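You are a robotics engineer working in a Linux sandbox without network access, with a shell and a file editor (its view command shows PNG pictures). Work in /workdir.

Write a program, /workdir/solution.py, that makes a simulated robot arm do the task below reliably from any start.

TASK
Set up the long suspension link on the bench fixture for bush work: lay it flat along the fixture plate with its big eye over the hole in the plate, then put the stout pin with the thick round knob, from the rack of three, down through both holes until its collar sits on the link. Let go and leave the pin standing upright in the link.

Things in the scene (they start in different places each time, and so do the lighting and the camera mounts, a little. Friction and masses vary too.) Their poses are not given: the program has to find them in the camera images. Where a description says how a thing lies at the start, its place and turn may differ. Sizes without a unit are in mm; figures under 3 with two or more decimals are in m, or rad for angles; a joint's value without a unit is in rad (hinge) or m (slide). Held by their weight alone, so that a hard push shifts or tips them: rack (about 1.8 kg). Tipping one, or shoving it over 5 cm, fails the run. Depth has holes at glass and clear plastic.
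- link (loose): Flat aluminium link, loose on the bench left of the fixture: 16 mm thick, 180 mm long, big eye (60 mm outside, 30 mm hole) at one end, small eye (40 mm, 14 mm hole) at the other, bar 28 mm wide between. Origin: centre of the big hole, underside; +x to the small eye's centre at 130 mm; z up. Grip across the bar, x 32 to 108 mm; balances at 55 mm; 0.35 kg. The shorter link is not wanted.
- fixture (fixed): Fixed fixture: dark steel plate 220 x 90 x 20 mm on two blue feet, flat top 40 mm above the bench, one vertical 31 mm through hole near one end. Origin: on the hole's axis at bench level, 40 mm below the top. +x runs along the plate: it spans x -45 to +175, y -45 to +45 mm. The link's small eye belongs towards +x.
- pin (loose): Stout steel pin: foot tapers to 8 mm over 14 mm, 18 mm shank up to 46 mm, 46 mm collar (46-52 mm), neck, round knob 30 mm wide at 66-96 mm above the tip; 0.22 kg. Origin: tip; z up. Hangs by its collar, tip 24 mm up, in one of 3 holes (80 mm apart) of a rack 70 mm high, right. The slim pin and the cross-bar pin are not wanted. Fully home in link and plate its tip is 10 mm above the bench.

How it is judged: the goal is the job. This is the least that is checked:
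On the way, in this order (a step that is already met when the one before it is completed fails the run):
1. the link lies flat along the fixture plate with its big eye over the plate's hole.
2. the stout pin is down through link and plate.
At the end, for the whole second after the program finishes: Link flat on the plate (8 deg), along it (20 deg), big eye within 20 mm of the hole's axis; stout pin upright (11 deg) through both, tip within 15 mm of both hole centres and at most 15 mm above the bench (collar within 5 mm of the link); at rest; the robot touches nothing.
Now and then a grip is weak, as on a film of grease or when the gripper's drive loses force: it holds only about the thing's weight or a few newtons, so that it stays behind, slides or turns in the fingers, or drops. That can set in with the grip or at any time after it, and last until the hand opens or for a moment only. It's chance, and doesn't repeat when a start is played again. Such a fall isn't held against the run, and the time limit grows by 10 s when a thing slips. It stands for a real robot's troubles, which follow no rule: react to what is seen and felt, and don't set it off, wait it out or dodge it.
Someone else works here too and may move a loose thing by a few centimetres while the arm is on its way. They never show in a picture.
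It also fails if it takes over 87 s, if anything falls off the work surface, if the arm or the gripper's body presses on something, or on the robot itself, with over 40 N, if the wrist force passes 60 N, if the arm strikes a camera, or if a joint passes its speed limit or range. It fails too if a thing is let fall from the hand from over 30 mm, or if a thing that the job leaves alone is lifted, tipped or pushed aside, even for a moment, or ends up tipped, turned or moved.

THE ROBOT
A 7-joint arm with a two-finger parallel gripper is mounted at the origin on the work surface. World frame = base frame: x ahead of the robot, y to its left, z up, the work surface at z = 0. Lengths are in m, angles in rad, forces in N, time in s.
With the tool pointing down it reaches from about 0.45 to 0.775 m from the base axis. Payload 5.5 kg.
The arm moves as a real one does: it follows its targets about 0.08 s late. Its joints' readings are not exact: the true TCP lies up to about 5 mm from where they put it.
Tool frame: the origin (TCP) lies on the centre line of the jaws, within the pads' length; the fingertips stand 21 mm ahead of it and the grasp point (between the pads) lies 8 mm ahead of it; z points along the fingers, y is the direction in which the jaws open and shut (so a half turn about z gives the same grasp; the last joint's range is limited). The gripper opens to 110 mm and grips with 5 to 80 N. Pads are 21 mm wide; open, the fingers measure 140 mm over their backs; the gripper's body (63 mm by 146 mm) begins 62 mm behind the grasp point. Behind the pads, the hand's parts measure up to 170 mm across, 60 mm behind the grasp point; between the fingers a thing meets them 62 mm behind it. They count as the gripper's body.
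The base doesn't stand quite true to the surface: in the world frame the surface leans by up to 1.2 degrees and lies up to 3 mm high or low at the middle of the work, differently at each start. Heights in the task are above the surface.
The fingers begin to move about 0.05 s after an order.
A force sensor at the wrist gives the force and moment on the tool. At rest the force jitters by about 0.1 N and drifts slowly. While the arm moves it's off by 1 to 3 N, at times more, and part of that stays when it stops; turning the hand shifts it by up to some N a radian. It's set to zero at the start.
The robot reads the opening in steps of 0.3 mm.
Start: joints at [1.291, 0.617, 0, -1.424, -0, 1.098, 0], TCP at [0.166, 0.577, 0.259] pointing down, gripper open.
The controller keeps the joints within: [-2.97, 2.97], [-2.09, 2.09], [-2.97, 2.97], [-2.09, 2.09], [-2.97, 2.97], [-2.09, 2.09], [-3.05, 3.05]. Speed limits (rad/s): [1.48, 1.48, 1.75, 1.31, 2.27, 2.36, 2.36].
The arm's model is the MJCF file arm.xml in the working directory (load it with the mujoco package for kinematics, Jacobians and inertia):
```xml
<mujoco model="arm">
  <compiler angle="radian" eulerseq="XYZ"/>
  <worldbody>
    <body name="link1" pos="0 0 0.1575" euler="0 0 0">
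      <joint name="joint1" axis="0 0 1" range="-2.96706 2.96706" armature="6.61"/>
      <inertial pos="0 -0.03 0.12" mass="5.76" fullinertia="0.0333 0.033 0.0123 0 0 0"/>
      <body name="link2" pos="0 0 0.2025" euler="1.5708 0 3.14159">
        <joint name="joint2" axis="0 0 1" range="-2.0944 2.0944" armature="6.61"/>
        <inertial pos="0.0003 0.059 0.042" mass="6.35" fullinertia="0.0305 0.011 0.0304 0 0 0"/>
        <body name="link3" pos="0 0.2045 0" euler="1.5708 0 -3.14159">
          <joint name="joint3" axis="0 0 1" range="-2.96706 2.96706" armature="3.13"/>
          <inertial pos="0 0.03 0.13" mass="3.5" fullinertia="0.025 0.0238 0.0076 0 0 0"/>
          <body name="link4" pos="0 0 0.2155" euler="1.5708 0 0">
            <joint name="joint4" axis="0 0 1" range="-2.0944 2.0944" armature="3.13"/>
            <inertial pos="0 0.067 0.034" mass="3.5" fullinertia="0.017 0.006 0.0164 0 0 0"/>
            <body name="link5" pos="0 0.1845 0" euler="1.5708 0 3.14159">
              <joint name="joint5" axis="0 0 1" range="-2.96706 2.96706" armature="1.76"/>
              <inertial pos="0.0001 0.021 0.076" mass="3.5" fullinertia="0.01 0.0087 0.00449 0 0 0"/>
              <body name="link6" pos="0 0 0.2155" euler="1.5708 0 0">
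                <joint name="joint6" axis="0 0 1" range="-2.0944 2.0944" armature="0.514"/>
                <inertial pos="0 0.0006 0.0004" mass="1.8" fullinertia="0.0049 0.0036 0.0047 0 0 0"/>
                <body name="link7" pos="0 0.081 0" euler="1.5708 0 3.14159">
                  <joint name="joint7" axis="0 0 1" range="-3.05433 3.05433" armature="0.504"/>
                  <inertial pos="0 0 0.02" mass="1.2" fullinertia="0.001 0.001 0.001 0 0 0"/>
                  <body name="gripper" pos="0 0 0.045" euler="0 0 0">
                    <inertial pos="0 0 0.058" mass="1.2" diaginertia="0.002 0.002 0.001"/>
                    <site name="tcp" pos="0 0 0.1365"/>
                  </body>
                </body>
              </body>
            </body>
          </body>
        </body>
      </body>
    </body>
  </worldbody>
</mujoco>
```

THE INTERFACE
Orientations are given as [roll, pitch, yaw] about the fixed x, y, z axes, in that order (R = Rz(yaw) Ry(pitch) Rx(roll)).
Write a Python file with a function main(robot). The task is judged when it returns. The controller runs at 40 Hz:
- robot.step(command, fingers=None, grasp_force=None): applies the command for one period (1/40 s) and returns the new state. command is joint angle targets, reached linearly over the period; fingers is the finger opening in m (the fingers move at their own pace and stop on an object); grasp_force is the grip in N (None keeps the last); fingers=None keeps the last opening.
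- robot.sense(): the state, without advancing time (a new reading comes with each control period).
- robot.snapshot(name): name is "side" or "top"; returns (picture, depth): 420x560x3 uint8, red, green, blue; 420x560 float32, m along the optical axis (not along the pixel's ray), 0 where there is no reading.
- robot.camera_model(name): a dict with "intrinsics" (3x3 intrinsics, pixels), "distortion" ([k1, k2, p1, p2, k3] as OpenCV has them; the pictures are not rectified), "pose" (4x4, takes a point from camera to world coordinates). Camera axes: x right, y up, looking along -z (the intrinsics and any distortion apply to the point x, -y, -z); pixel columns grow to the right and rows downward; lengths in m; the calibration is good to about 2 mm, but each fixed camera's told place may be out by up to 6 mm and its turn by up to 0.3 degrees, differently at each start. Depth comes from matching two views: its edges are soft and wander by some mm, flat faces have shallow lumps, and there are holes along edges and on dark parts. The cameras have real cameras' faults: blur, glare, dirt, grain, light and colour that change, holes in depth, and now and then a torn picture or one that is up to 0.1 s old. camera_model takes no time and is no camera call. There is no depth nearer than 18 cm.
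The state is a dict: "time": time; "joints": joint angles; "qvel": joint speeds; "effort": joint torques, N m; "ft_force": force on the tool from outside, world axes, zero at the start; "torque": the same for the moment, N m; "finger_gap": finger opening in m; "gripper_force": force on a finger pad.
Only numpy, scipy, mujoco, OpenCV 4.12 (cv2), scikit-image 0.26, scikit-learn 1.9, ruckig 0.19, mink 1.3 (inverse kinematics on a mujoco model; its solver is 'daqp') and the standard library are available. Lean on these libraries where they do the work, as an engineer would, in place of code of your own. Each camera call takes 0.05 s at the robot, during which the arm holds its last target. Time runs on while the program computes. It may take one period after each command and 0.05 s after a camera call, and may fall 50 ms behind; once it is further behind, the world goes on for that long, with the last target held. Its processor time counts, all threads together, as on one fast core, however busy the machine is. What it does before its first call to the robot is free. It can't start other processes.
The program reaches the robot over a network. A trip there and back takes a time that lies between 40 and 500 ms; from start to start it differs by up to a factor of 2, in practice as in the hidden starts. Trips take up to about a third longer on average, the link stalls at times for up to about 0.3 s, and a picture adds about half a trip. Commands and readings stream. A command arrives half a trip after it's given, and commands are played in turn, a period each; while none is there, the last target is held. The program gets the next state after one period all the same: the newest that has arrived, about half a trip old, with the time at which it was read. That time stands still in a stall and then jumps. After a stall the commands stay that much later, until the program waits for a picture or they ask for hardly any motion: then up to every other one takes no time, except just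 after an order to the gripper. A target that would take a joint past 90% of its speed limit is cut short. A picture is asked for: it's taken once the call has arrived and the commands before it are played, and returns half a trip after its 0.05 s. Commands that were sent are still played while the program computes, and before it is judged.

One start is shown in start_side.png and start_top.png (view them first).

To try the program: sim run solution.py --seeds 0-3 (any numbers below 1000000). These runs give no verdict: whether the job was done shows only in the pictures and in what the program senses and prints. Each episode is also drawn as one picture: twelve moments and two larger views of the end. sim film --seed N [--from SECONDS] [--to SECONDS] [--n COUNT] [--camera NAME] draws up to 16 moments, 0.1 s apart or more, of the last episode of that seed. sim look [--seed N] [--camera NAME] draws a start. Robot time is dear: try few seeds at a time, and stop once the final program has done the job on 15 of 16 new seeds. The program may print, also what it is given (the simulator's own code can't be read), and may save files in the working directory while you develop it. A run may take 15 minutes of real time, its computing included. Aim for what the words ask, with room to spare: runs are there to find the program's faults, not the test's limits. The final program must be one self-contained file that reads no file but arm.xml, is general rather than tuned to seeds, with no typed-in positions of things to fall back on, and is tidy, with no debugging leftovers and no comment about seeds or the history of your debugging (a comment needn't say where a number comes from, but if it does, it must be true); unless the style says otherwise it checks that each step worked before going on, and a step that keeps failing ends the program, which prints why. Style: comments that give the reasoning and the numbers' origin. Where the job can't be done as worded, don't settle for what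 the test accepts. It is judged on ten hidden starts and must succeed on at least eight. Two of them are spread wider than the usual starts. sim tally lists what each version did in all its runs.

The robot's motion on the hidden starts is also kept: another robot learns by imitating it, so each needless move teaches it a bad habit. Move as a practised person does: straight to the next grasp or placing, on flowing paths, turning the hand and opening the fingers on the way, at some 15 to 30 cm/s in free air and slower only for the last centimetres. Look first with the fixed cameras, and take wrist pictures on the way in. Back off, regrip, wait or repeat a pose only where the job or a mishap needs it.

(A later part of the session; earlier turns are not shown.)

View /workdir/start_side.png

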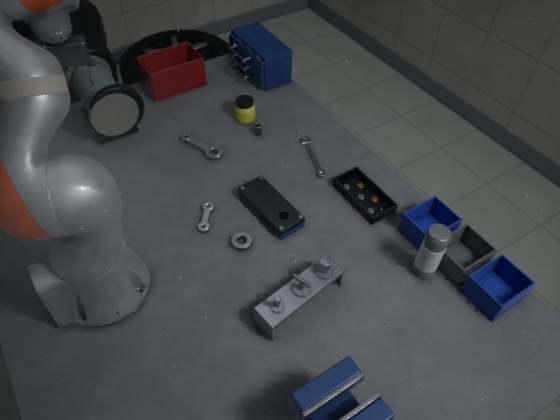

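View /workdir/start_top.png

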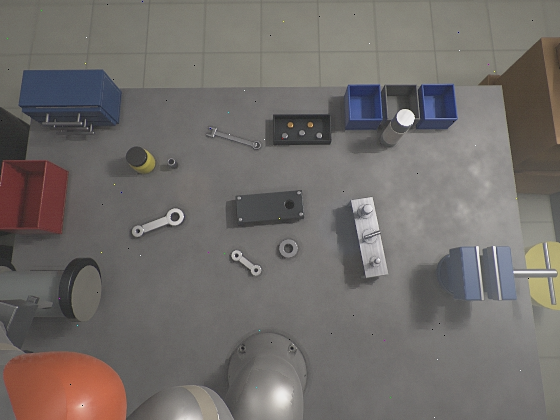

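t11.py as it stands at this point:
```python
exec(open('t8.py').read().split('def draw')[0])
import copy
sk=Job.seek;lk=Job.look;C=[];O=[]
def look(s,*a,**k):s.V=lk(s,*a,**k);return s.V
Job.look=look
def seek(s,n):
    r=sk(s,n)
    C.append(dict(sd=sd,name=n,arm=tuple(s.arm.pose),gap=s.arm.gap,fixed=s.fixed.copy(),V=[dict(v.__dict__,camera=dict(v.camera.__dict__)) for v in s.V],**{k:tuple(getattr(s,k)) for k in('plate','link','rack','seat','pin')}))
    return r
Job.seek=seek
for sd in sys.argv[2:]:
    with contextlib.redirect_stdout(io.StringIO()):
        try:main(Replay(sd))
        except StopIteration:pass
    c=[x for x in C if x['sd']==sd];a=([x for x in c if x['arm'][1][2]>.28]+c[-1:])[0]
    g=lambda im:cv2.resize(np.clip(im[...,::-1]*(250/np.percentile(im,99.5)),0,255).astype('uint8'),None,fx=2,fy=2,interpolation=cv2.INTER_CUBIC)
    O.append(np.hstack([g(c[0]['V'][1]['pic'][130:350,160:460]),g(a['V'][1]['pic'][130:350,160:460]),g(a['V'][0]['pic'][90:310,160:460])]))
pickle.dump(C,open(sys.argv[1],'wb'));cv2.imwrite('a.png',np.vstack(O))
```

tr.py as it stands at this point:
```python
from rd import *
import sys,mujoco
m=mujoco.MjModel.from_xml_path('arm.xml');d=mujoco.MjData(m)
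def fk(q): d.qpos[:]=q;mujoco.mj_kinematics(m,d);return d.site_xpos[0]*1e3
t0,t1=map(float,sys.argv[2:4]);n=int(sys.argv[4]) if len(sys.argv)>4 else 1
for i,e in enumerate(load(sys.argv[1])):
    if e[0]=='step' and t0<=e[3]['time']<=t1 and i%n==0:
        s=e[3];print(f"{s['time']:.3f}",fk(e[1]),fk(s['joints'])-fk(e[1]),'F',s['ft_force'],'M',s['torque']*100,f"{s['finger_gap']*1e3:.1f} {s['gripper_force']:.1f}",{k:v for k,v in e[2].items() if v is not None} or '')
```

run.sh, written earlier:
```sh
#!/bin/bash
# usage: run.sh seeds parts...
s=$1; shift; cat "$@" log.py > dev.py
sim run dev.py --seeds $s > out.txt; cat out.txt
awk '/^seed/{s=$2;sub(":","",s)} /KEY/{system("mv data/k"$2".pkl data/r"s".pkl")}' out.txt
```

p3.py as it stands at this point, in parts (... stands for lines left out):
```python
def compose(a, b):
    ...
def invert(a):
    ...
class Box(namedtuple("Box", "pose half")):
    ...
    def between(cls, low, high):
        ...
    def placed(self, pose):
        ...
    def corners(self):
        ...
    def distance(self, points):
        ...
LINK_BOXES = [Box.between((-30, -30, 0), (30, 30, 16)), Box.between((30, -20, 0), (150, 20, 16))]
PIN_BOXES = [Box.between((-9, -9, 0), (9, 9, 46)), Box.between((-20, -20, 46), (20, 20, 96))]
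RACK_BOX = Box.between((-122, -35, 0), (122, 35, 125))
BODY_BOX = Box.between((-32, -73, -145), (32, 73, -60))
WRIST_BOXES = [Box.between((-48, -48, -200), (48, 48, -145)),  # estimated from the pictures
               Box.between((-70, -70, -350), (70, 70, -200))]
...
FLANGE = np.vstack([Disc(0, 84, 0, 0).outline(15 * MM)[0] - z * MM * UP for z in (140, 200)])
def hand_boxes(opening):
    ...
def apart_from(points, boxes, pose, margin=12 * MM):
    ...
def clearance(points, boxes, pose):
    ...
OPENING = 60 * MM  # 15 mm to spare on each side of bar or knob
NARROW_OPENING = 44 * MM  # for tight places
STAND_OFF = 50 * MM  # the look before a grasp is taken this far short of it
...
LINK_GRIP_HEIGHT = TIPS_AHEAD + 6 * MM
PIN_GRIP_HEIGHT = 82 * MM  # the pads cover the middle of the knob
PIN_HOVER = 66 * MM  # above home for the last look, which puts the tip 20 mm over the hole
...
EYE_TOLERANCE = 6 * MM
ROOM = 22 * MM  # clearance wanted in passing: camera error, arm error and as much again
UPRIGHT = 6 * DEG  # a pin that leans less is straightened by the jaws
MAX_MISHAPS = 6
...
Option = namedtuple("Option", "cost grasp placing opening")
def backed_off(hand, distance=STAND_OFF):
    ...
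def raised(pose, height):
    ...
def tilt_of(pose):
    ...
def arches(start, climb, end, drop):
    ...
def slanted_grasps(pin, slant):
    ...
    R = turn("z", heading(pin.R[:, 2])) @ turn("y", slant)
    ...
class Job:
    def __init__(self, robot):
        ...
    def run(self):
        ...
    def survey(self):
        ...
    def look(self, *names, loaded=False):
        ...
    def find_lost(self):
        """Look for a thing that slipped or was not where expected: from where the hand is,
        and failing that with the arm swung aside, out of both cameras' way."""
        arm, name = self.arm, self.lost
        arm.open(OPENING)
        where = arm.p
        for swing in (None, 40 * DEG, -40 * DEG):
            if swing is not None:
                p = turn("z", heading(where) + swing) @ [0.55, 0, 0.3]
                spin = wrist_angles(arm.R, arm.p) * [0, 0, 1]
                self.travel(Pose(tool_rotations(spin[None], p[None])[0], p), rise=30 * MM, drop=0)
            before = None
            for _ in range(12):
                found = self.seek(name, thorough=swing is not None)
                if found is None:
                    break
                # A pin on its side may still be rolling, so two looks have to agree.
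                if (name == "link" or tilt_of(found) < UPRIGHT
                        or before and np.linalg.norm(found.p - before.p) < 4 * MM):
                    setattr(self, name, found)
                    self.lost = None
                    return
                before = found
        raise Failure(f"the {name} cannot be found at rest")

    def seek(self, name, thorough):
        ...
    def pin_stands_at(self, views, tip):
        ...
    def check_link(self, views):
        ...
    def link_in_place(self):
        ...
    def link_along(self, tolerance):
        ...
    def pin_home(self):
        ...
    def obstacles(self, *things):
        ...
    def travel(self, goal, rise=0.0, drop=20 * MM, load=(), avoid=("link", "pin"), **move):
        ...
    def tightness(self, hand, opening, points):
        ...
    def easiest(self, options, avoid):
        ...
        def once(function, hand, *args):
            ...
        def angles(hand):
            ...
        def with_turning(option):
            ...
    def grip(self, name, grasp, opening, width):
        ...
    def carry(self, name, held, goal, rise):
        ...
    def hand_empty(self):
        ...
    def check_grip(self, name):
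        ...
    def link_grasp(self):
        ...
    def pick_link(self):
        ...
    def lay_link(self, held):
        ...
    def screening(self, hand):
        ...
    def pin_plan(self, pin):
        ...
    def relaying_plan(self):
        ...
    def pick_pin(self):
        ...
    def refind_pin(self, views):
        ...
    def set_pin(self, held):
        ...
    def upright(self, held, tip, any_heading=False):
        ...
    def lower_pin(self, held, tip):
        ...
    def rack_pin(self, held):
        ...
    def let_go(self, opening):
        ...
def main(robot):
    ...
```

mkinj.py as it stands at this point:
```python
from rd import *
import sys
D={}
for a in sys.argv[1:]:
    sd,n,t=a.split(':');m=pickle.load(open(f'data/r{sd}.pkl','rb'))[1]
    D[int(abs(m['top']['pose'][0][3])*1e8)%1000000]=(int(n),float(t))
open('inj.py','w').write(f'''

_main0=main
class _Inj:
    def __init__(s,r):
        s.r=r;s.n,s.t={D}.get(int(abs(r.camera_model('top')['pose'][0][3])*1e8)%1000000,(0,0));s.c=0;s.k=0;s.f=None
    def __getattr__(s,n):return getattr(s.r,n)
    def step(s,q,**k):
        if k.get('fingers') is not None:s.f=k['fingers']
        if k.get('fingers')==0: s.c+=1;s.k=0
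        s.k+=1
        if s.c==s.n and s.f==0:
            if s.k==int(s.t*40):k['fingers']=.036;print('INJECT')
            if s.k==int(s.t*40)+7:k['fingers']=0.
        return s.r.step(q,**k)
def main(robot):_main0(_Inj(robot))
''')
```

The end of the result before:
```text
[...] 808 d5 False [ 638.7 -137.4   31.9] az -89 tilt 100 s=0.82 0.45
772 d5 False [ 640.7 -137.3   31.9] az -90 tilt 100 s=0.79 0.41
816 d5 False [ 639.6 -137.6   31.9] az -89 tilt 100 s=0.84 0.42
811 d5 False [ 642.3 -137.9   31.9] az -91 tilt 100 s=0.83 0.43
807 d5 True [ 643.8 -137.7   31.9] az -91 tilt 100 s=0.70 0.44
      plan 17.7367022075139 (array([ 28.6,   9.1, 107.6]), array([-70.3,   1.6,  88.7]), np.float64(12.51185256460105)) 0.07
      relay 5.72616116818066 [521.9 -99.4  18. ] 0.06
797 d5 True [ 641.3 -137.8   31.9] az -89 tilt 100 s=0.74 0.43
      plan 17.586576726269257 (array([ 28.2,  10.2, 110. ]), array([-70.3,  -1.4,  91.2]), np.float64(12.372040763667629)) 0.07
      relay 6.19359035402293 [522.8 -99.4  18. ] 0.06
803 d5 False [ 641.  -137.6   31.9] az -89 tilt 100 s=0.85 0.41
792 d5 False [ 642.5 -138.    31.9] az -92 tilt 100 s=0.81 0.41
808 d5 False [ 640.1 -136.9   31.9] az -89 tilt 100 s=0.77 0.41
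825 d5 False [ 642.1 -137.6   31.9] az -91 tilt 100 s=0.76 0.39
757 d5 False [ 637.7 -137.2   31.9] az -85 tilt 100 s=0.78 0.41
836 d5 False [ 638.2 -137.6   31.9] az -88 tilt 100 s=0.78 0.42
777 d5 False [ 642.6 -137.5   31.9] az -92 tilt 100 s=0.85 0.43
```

```bash
cd /workdir; python - <<'E'
s=open('p3.py').read()
s=s.replace('''                if (name == "link" or tilt_of(found) < UPRIGHT
                        or before and np.linalg.norm(found.p - before.p) < 4 * MM):''','''                knob = found.p + found.R @ KNOB_CENTRE
                if (name == "link" or tilt_of(found) < UPRIGHT
                        or np.linalg.norm(knob - before) < 5 * MM):''').replace("before = found","before = knob").replace("            before = None","            before = np.inf")
open('p3.py','w').write(s)
E
sed -i 's/int(s.t\*40)+7/int(s.t*40)+(16 if s.t<.5 else 7)/' mkinj.py
python mkinj.py 4:2:1.3 5:2:1.6 6:2:1.9 7:1:0.35 8:2:0.35 9:1:2.05; ./run.sh 4-9 p1.py p2.py p3.py dbg.py inj.py | grep -vE "KEY|feel None|survey|seen_at|stands_at False"
```

```text
seed 4: ran (21.31 s, 2.43 s of it while the program computed)
  peaks (forces smoothed over 0.04 s; joint_speed as a share of its limit): {'wrist_N': 19.36, 'joint_speed': 0.7}
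  printed:
         arch 246 [276, 276, 89] 69 [  0.    0.  -36.6]
    3.3 relocate link [-4.2 -3.7  0. ] yaw 2 tilt 0 s=0.79
         arch 19 [59, 94] 74 [ 0.  -0.  84.3]
    7.5 find_in_hand [-1.1  3.3  0. ] yaw 78 tilt 0 s=1.09
    8.3 feel [-1.4  0.2  8.3] left [-0.1  0.   6.3]
         arch 59 [99, 176] 156 [ 0.   0.  67.1]
    10.5 relocate link [2.5 1.2 0. ] yaw -1 tilt 0 s=1.41
    10.6 relocate rack [-2.2 -1.1  0. ] yaw -1 tilt 0 s=1.12
    10.6 refind_pin [-0.6 -0.4 -0. ] yaw 0 tilt 0 s=0.76
         arch 106 [209, 209, 178] 158 [ 0.   0.  71.2]
    INJECT
    At 13.1 s: the pin slipped out of the fingers.
    13.8 relocate link [-2.6 -1.6  0. ] yaw -1 tilt 0 s=1.24
    14.1 seek [ 546.2 -339.2   62.6] yaw -144 tilt 96 s=0.81
    14.6 relocate link [1.2 1.1 0. ] yaw -0 tilt 0 s=1.32
    14.8 seek none
         arch 162 [217, 300] 300 [ 0.   0.  71.3]
    17.5 relocate link [1.6 0.5 0. ] yaw 1 tilt 0 s=1.51
    17.7 seek [ 516.2 -352.5   61.3] yaw -164 tilt 94 s=0.75
    18.2 relocate link [-0.6 -0.3  0. ] yaw -0 tilt 0 s=1.46
    18.4 seek [ 548.3 -339.1   61.8] yaw -160 tilt 95 s=0.71
    18.9 relocate link [0.5 1.  0. ] yaw 0 tilt 0 s=1.48
    19.1 seek [ 541.  -314.    71.7] yaw 180 tilt 101 s=0.68
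    19.6 relocate link [-0.4 -0.8  0. ] yaw -0 tilt 0 s=1.58
    19.9 seek [ 541.8 -320.    71.2] yaw -180 tilt 100 s=0.64
    Stopped: the pin lies where the hand cannot get at it.
seed 5: ran (47.11 s, 5.52 s of it while the program computed)
  peaks (forces smoothed over 0.04 s; joint_speed as a share of its limit): {'wrist_N': 17.87, 'joint_speed': 0.7}
  printed:
         arch 241 [271, 271, 169] 69 [ 0.   0.  -0.6]
    3.3 relocate link [0.8 1.5 0. ] yaw 0 tilt 0 s=1.13
         arch 19 [59, 94] 74 [-0.  -0.  79.6]
    7.3 find_in_hand [ 1.2 -0.7  0. ] yaw 84 tilt 0 s=1.40
    8.1 feel [-1.   0.4  8.2] left [-0.1  0.   6.4]
         arch 59 [99, 176] 156 [ 0.   0.  67.4]
    10.8 relocate link [1.6 2.6 0. ] yaw -0 tilt 0 s=1.74
    10.9 relocate rack [ 4.7 -2.6  0. ] yaw 2 tilt 0 s=1.12
    10.9 refind_pin [ 3.2 -5.3  0. ] yaw 0 tilt 0 s=0.93
         arch 106 [194, 178] 158 [-0.   0.  60.3]
    INJECT
    At 13.8 s: the pin slipped out of the fingers.
    14.6 relocate link [-0.6 -0.4  0. ] yaw 1 tilt 0 s=1.32
    14.9 seek [ 473.2 -283.7   65.8] yaw 180 tilt 95 s=0.71
    15.4 relocate link [ 0.2 -0.6  0. ] yaw 0 tilt 0 s=1.38
    15.7 seek [ 615.2 -101.5   31.9] yaw 53 tilt 100 s=0.84
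    16.2 relocate link [-0.2 -0.3  0. ] yaw -0 tilt 0 s=1.43
    16.5 seek [ 614.5 -101.8   31.9] yaw 54 tilt 100 s=0.89
         arch 167 [167, 88] 68 [ 0.   0.  70.2]
    18.2 relocate link [1.3 2.7 0. ] yaw -1 tilt 0 s=1.74
    18.2 refind_pin [0. 0. 0.] yaw 54 tilt 100 s=0.82
         arch 18 [63, 50] 30 [ 0.   0.  90.1]
    At 23.0 s: the pin had to be laid down afresh to get at it.
    23.5 relocate link [0. 0. 0.] yaw -0 tilt 0 s=1.79
    23.8 seek [ 476.1 -284.5   62.1] yaw 173 tilt 92 s=0.87
    24.3 relocate link [0.2 0.3 0. ] yaw 0 tilt 0 s=1.77
    24.6 seek [ 456.3 -279.    64.1] yaw -172 tilt 95 s=0.75
    25.1 relocate link [ 0.  -0.3  0. ] yaw -0 tilt 0 s=1.80
    25.4 seek [ 456.9 -279.7   63.1] yaw -178 tilt 95 s=0.70
         arch 69 [124, 127] 107 [ 0.   0.  19.4]
    27.4 relocate link [-0.2  0.   0. ] yaw -0 tilt 0 s=1.85
    At 26.9 s: the pin is no longer where it was seen.
    27.9 relocate link [0.3 0.  0. ] yaw -0 tilt 0 s=1.82
    28.2 seek [549.2 -50.   31.9] yaw 73 tilt 100 s=0.87
    28.7 relocate link [0.3 0.3 0. ] yaw 0 tilt 0 s=1.86
    29.0 seek [544.7 -47.3  31.9] yaw 77 tilt 100 s=0.90
         arch 106 [136, 136, 85] 65 [30.   1.6 93.1]
    31.3 relocate link [-0.8  0.3  0. ] yaw -0 tilt 0 s=1.56
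    At 30.8 s: the pin is no longer where it was seen.
    31.8 relocate link [-0.2 -0.7  0. ] yaw -0 tilt 0 s=1.61
    32.1 seek none
         arch 64 [119, 300] 300 [ 0.   0.  92.4]
    34.8 relocate link [-0.1 -0.4  0. ] yaw 0 tilt 0 s=1.66
    35.1 seek [542.8 -48.   31.9] yaw 77 tilt 100 s=0.86
    35.6 relocate link [ 0.2 -0.8  0. ] yaw 1 tilt 0 s=1.70
    35.9 seek [542.4 -47.8  31.9] yaw 78 tilt 100 s=0.88
         arch 300 [300, 85] 65 [29.9  2.2 94.2]
    38.5 relocate link [0.4 0.8 0. ] yaw -0 tilt 0 s=1.69
    At 38.1 s: the pin is no longer where it was seen.
    39.1 relocate link [-0.2 -0.1  0. ] yaw -0 tilt 0 s=1.63
    39.3 seek none
         arch 64 [119, 300] 300 [ 0.   0.  94.2]
    42.1 relocate link [-0.4 -0.1  0. ] yaw 0 tilt 0 s=1.68
    42.4 seek [542.5 -47.1  31.9] yaw 80 tilt 100 s=0.85
    42.9 relocate link [ 0.5 -0.   0. ] yaw 0 tilt 0 s=1.61
    43.1 seek [542.6 -47.   31.9] yaw 80 tilt 100 s=0.89
         arch 300 [300, 85] 65 [29.8  3.  95.7]
    45.8 relocate link [ 0.6 -0.1  0. ] yaw -0 tilt 0 s=1.62
    At 45.4 s: the pin is no longer where it was seen.
    Stopped: 6 tries went wrong, the last because the pin is no longer where it was seen.
seed 6: stopped at 18.17 s: the force at the wrist passed 60 N (18.17 s, 1.0 s of it while the program computed)
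  peaks (forces smoothed over 0.04 s; joint_speed as a share of its limit): {'wrist_N': 61.34, 'joint_speed': 0.7}
  printed:
         arch 244 [274, 274, 89] 69 [ 0.   0.  84.8]
    3.1 relocate link [-5.2 -2.6  0. ] yaw 3 tilt 0 s=1.01
         arch 19 [74, 94] 74 [  0.   -0.  -98.1]
    At 5.0 s: the link slipped out of the fingers.
         arch 62 [62, 89] 69 [ 0.   0.  87.7]
    6.1 relocate link [-2.3 -2.9  0. ] yaw 1 tilt 0 s=1.23
         arch 19 [74, 94] 74 [  0.   -0.  -98.1]
    INJECT
    At 9.6 s: the link slipped out of the fingers.
    10.4 seek none
         arch 90 [145, 300] 300 [  0.    0.  -60.6]
    13.6 seek [620.3 207.2   0. ] yaw 175 tilt 0 s=1.18
         arch 301 [301, 89] 69 [  0.    0.  -26.6]
    15.9 relocate link [-1.  -4.6  0. ] yaw -2 tilt 0 s=0.79
         arch 19 [59, 94] 74 [ -0.    0.  -99.5]
seed 7: ran (23.82 s, 0.68 s of it while the program computed)
  peaks (forces smoothed over 0.04 s; joint_speed as a share of its limit): {'wrist_N': 20.11, 'joint_speed': 0.7}
  printed:
         arch 247 [302, 302, 89] 69 [  0.    0.  -54.1]
    3.4 relocate link [ 0.6 -0.6  0. ] yaw 0 tilt 0 s=1.07
         arch 19 [59, 94] 74 [ 0.  -0.  78.2]
    INJECT
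    At 5.7 s: the link slipped out of the fingers.
    6.7 seek [407.5 335.1   0. ] yaw -19 tilt 0 s=1.05
         arch 66 [66, 89] 69 [  0.    0.  -53.2]
    8.0 relocate link [2.4 0.5 0. ] yaw -0 tilt 0 s=1.09
         arch 19 [59, 94] 74 [ 0.  -0.  78.2]
    12.1 find_in_hand [ 0.6 -1.1  0. ] yaw 82 tilt 0 s=1.46
    13.0 feel [-1.6  0.3  4.7] left [-0.1 -0.   5.7]
         arch 59 [99, 176] 156 [ 0.   0.  70.4]
    15.8 relocate link [ 0.6 -1.1  0. ] yaw 0 tilt 0 s=1.60
    15.9 relocate rack [0.  1.2 0. ] yaw -0 tilt 0 s=1.24
    15.9 refind_pin [ 1.   1.6 -0. ] yaw 0 tilt 0 s=0.63
         arch 106 [209, 178] 158 [-0.   0.  61.3]
    19.3 find_in_hand [ 1.3 -0.4  0. ] yaw 20 tilt 0 s=0.87
    19.3 relocate link [-0.5 -0.   0. ] yaw 0 tilt 0 s=1.42
    21.3 feel [-3.7 -0.2 15.2] left [-0.  -0.   6.6]
    22.5 pin_stands_at True
    Done: the link lies on the fixture and the pin stands in it.
seed 8: ran (21.94 s, 0.48 s of it while the program computed)
  peaks (forces smoothed over 0.04 s; joint_speed as a share of its limit): {'wrist_N': 18.84, 'joint_speed': 0.7}; upsets: ['link was moved 16 mm at 2.3 s']
  printed:
         arch 250 [280, 280, 89] 69 [  0.    0.  -37.3]
    3.4 relocate link [ 6.5 10.4  0. ] yaw 0 tilt 0 s=0.98
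         arch 19 [74, 94] 74 [  0.   -0.  106.1]
    7.7 find_in_hand [-4.3  0.5  0. ] yaw 98 tilt 0 s=1.35
    8.6 feel [-1.2 -0.1  4.5] left [-0.1  0.   4.8]
         arch 58 [98, 176] 156 [ 0.  0. 81.]
    11.3 relocate link [ 3.9 -0.6  0. ] yaw -0 tilt 0 s=1.80
    11.3 relocate rack [1.4 1.8 0. ] yaw 0 tilt 0 s=1.34
    11.3 refind_pin [-0.1  0.7 -0. ] yaw 0 tilt 0 s=1.07
         arch 106 [194, 178] 158 [ 0.  -0.  72.7]
    INJECT
    At 13.2 s: the pin slipped out of the fingers.
         arch 185 [185, 176] 156 [ 0.  0. 81.]
    14.2 relocate link [0.7 0.1 0. ] yaw 0 tilt 0 s=1.92
    14.3 relocate rack [-0.3 -0.4  0. ] yaw -0 tilt 0 s=1.39
    14.3 refind_pin [-0.8  0.5  0. ] yaw 0 tilt 0 s=1.06
         arch 106 [194, 178] 158 [ 0.  -0.  72.7]
    17.6 find_in_hand [2.  0.4 0. ] yaw 20 tilt 0 s=0.85
    17.6 relocate link [-4.  -1.1  0. ] yaw -0 tilt 0 s=1.36
    19.5 feel [-2.7  0.8 13.9] left [-0.1  0.   7.3]
    20.6 pin_stands_at True
    Done: the link lies on the fixture and the pin stands in it.
seed 9: ran (24.39 s, 0.71 s of it while the program computed)
  peaks (forces smoothed over 0.04 s; joint_speed as a share of its limit): {'wrist_N': 18.19, 'joint_speed': 0.7}; upsets: ['link was moved 22 mm at 2.2 s']
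  printed:
         arch 249 [279, 279, 169] 69 [  0.    0.  -75.2]
    3.3 relocate link [-22.7 -14.7   0. ] yaw 3 tilt 0 s=1.16
         arch 19 [59, 94] 74 [ 0.  -0.  98.8]
    INJECT
    At 7.0 s: the link slipped out of the fingers.
    8.0 seek [516.1  96.8   0. ] yaw 58 tilt 0 s=1.09
         arch 87 [87, 89] 69 [ 0.   0.  41.8]
    9.4 relocate link [1.5 1.5 0. ] yaw 0 tilt 0 s=1.02
         arch 19 [74, 94] 74 [ 0.   0.  97.4]
    12.4 find_in_hand [-2.7 -1.8  0. ] yaw 98 tilt 0 s=1.29
    13.2 feel [-1.7 -0.9  9.3] left [-0.1 -0.   6.4]
         arch 59 [99, 176] 156 [ 0.   0.  82.7]
    16.2 relocate link [3.7 2.8 0. ] yaw -0 tilt 0 s=1.83
    16.3 relocate rack [-0.8 -0.9  0. ] yaw -0 tilt 0 s=1.30
    16.3 refind_pin [ 0.7 -3.2  0. ] yaw 0 tilt 0 s=1.04
         arch 106 [194, 178] 158 [ 0. -0. 66.]
    19.9 find_in_hand [0.3 1.8 0. ] yaw 20 tilt 0 s=0.96
    19.9 relocate link [-2.9 -1.9  0. ] yaw 0 tilt 0 s=1.37
    21.9 feel [-0.6 -0.1  5.8] left [-0.1  0.   6.4]
    23.0 pin_stands_at True
    Done: the link lies on the fixture and the pin stands in it.
seed 4 drawn, picture: /workdir/pics/film_40_4.png
seed 5 drawn, picture: /workdir/pics/film_40_5.png
seed 6 drawn, picture: /workdir/pics/film_40_6.png
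seed 7 drawn, picture: /workdir/pics/film_40_7.png
seed 8 drawn, picture: /workdir/pics/film_40_8.png
seed 9 drawn, picture: /workdir/pics/film_40_9.png
6 run
```

```bash
cd /workdir; cat p1.py p2.py p3.py > m.py; for s in 4 5 6; do cp data/r$s.pkl data/re$s.pkl; done; rm a.png; python t11.py data/seeks2.pkl e4 e5 e6; python tr.py 6 4.2 5.0 1|cut -c1-130; python tr.py 6 17.6 19 2|cut -c1-130; sim film --seed 6 --from 16.8 --to 18.2 --n 6
```

View /workdir/a.png

View /workdir/pics/film_40_6.png

```text
4.200 [516.6 427.4  33.7] [-0.  -0.   0.2] F [-4.5 -0.1 -0. ] M [-1.1 11.8  1.5] 59.9 0.0 {'fingers': 0.0, 'grasp_force': 40}
4.225 [516.6 427.4  33.7] [-0.  -0.   0.1] F [-4.4 -0.3  0.1] M [-1.1 11.   1.3] 59.9 0.0 
4.250 [516.6 427.4  33.7] [-0.  -0.   0.1] F [-4.6 -0.2 -0. ] M [-0.7 12.2  0.9] 59.9 0.0 
4.275 [516.6 427.4  33.7] [-0. -0.  0.] F [-4.6 -0.2  0. ] M [-1.5 11.6  1.7] 59.9 0.0 
4.300 [516.6 427.4  33.7] [-0. -0.  0.] F [-4.7 -0.2  0.1] M [-1.3 10.6  1. ] 59.9 0.0 
4.325 [516.6 427.4  33.7] [-0. -0.  0.] F [-4.7 -0.3  0.1] M [-1.6 11.3  0.6] 56.9 0.0 
4.350 [516.6 427.4  33.7] [-0. -0. -0.] F [-4.8 -0.2  0.1] M [-1.3 11.4  1.7] 50.8 0.0 
4.375 [516.6 427.4  33.7] [-0. -0. -0.] F [-4.7 -0.2  0.2] M [-0.5 12.5  0.9] 43.1 0.0 
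4.400 [516.6 427.4  33.7] [-0. -0. -0.] F [-5.5 -0.8  0.3] M [ 9.9 -2.1 -0.8] 33.9 1.4 
4.425 [516.6 427.4  33.7] [0. 0. 0.] F [-6.1 -1.4  4.3] M [-7.1 20.1 23.6] 27.9 39.5 
4.450 [516.6 427.4  33.7] [0. 0. 0.] F [-4.8 -0.4  2. ] M [-7.  20.   1.6] 27.9 39.4 
4.475 [516.6 427.4  33.7] [-0.  0.  0.] F [-4.9 -0.7  1.2] M [-4.1 16.6  2. ] 27.9 39.4 
4.500 [516.6 427.4  33.9] [-0.   0.  -0.2] F [-5.  -0.7  1.1] M [-5.7 16.7  1.5] 27.9 39.4 
4.525 [516.6 427.4  34.2] [-0.  -0.  -0.5] F [-5.  -0.8  1.3] M [-5.5 17.   2.1] 27.9 39.4 
4.550 [516.6 427.4  34.8] [-0.   0.  -1.1] F [-5.1 -0.8  1.1] M [-4.6 17.3  2.1] 27.9 39.4 
4.575 [516.6 427.4  35.7] [-0.   0.  -1.9] F [-5.  -0.8  1. ] M [-5.6 16.   1.2] 27.9 39.4 
4.600 [516.6 427.4  36.9] [-0.  -0.  -3.1] F [-4.6 -0.5 -1.1] M [3.  7.1 1.3] 27.9 39.4 
4.625 [516.7 427.4  38.5] [-0.1 -0.  -4.7] F [-4.3 -0.3 -1.5] M [ 2.4  5.7 24.1] 27.9 24.2 
4.650 [516.7 427.4  40.6] [-0.1 -0.  -6.6] F [-4.7 -0.4 -1.8] M [ 0.7  7.9 -4.9] 27.9 17.5 
4.675 [516.7 427.3  43.3] [-0.2 -0.  -8.9] F [-4.7 -0.4 -1.8] M [1.8 8.1 3. ] 27.9 15.7 
4.700 [516.8 427.2  46.4] [ -0.2   0.1 -11.4] F [-4.7 -0.3 -2. ] M [3.3 5.  1. ] 27.9 15.1 
4.725 [516.9 427.   49.8] [ -0.3   0.3 -13.9] F [-4.6 -0.1 -2.5] M [4.1 4.7 1.4] 27.9 14.9 
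4.750 [517.  426.5  53.4] [ -0.5   0.8 -16.2] F [-4.6 -0.4 -2.5] M [3.4 6.6 1.8] 27.9 14.8 
4.775 [517.3 425.6  56.9] [ -0.7   1.6 -18.1] F [-4.3 -0.2 -2.5] M [2.5 7.3 1.6] 27.9 14.8 
4.800 [517.6 424.3  60.4] [ -1.1   2.9 -19.4] F [-4.1 -0.  -2.7] M [3.  7.6 1.3] 27.6 14.8 
4.825 [518.1 422.5  63.7] [ -1.5   4.6 -20. ] F [-4.3  0.7 -2.8] M [5.1 6.9 0.7] 27.3 14.7 
4.850 [518.6 420.3  66.8] [ -2.    6.7 -20.2] F [-5.4 -0.1 -1. ] M [-1.5 18.1  2. ] 17.9 0.0 
4.875 [519.2 417.9  69.4] [ -2.5   8.8 -19.5] F [-4.4  0.8 -0.9] M [ 5.  13.5  1. ] 10.8 0.0 
4.900 [519.8 415.5  71.6] [ -2.9  10.6 -18.2] F [-4.7  1.8 -0.8] M [ 8.  13.5  1.5] 6.3 0.0 
4.925 [520.4 413.3  73.3] [ -3.2  11.9 -16.5] F [-4.1  1.5  0.3] M [ 9.6 12.1  2.8] 3.9 0.0 
4.950 [520.9 411.4  74.7] [ -3.2  12.5 -14.4] F [-5.3  1.7  0.6] M [ 9.5 14.8  2.3] 2.2 0.0 
4.975 [521.2 409.9  75.7] [ -3.1  12.3 -12.2] F [-4.7  0.7  1. ] M [ 6.5 14.   2.4] 1.4 0.0 
5.000 [521.5 408.8  76.3] [-2.8 11.4 -9.8] F [-4.1  0.8  1.5] M [ 4.  13.8  1.8] 0.8 0.0 
17.642 [558.4 204.3  61.8] [ -3.    7.3 -27.5] F [ 2.3 -5.8 -4.5] M [-17.3  -5.9 -21.8] 27.6 39.9 
17.692 [560.6 198.1  66.9] [ -5.3  13.4 -30. ] F [ 2.4 -5.4 -5.5] M [-17.6  -6.3 -21.3] 27.6 39.9 
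17.742 [563.3 190.4  71.6] [ -8.   21.1 -30.4] F [ 2.6 -5.8 -3.9] M [-15.4  -5.  -20.9] 27.6 39.9 
17.792 [566.3 181.8  75.8] [-10.7  29.3 -29. ] F [ 2.7 -4.6 -3.1] M [ -9.3  -4.2 -21.3] 27.6 39.9 
17.842 [569.3 173.4  79.2] [-13.1  36.4 -26.7] F [ 1.9 -3.9 -2.5] M [ -3.3  -2.1 -19.5] 27.6 39.9 
17.892 [572.1 165.4  81.9] [-14.7  41.5 -23.8] F [ 2.3 -2.2 -2.5] M [111.   15.8   3.1] 27.6 40.0 
17.942 [574.7 157.9  84.3] [-15.6  45.4 -20.8] F [-0.7 22.1 -2.8] M [535.5  51.5 134.1] 28.7 42.6 
17.992 [577.3 150.6  86.3] [-15.8  47.1 -17.7] F [-0.7 25.8 -0.1] M [616.8  44.4 171.8] 31.2 47.5 
18.042 [579.8 143.3  88.2] [-15.5  46.9 -14.9] F [-0.3 30.1  1.9] M [745.8  40.2 228.9] 35.3 55.9 
18.092 [582.3 136.1  89.9] [-15.   46.3 -12.6] F [-1.3 39.   5.9] M [971.8  34.2 320.9] 41.1 68.9 
picture: /workdir/pics/part_0_6.png
Traceback (most recent call last):
  File "/workdir/t11.py", line 13, in <module>
    try:main(Replay(sd))
        ~~~~^^^^^^^^^^^^
  File "/workdir/m.py", line 1402, in main
    Job(robot).run()
    ~~~~~~~~~~~~~~^^
  File "/workdir/m.py", line 895, in run
    self.find_lost()
    ~~~~~~~~~~~~~~^^
  File "/workdir/m.py", line 980, in find_lost
    found = self.seek(name, thorough=swing is not None)
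TypeError: seek() got an unexpected keyword argument 'thorough'
```

```text
The path /workdir/a.png does not exist. Please provide a valid path.
```

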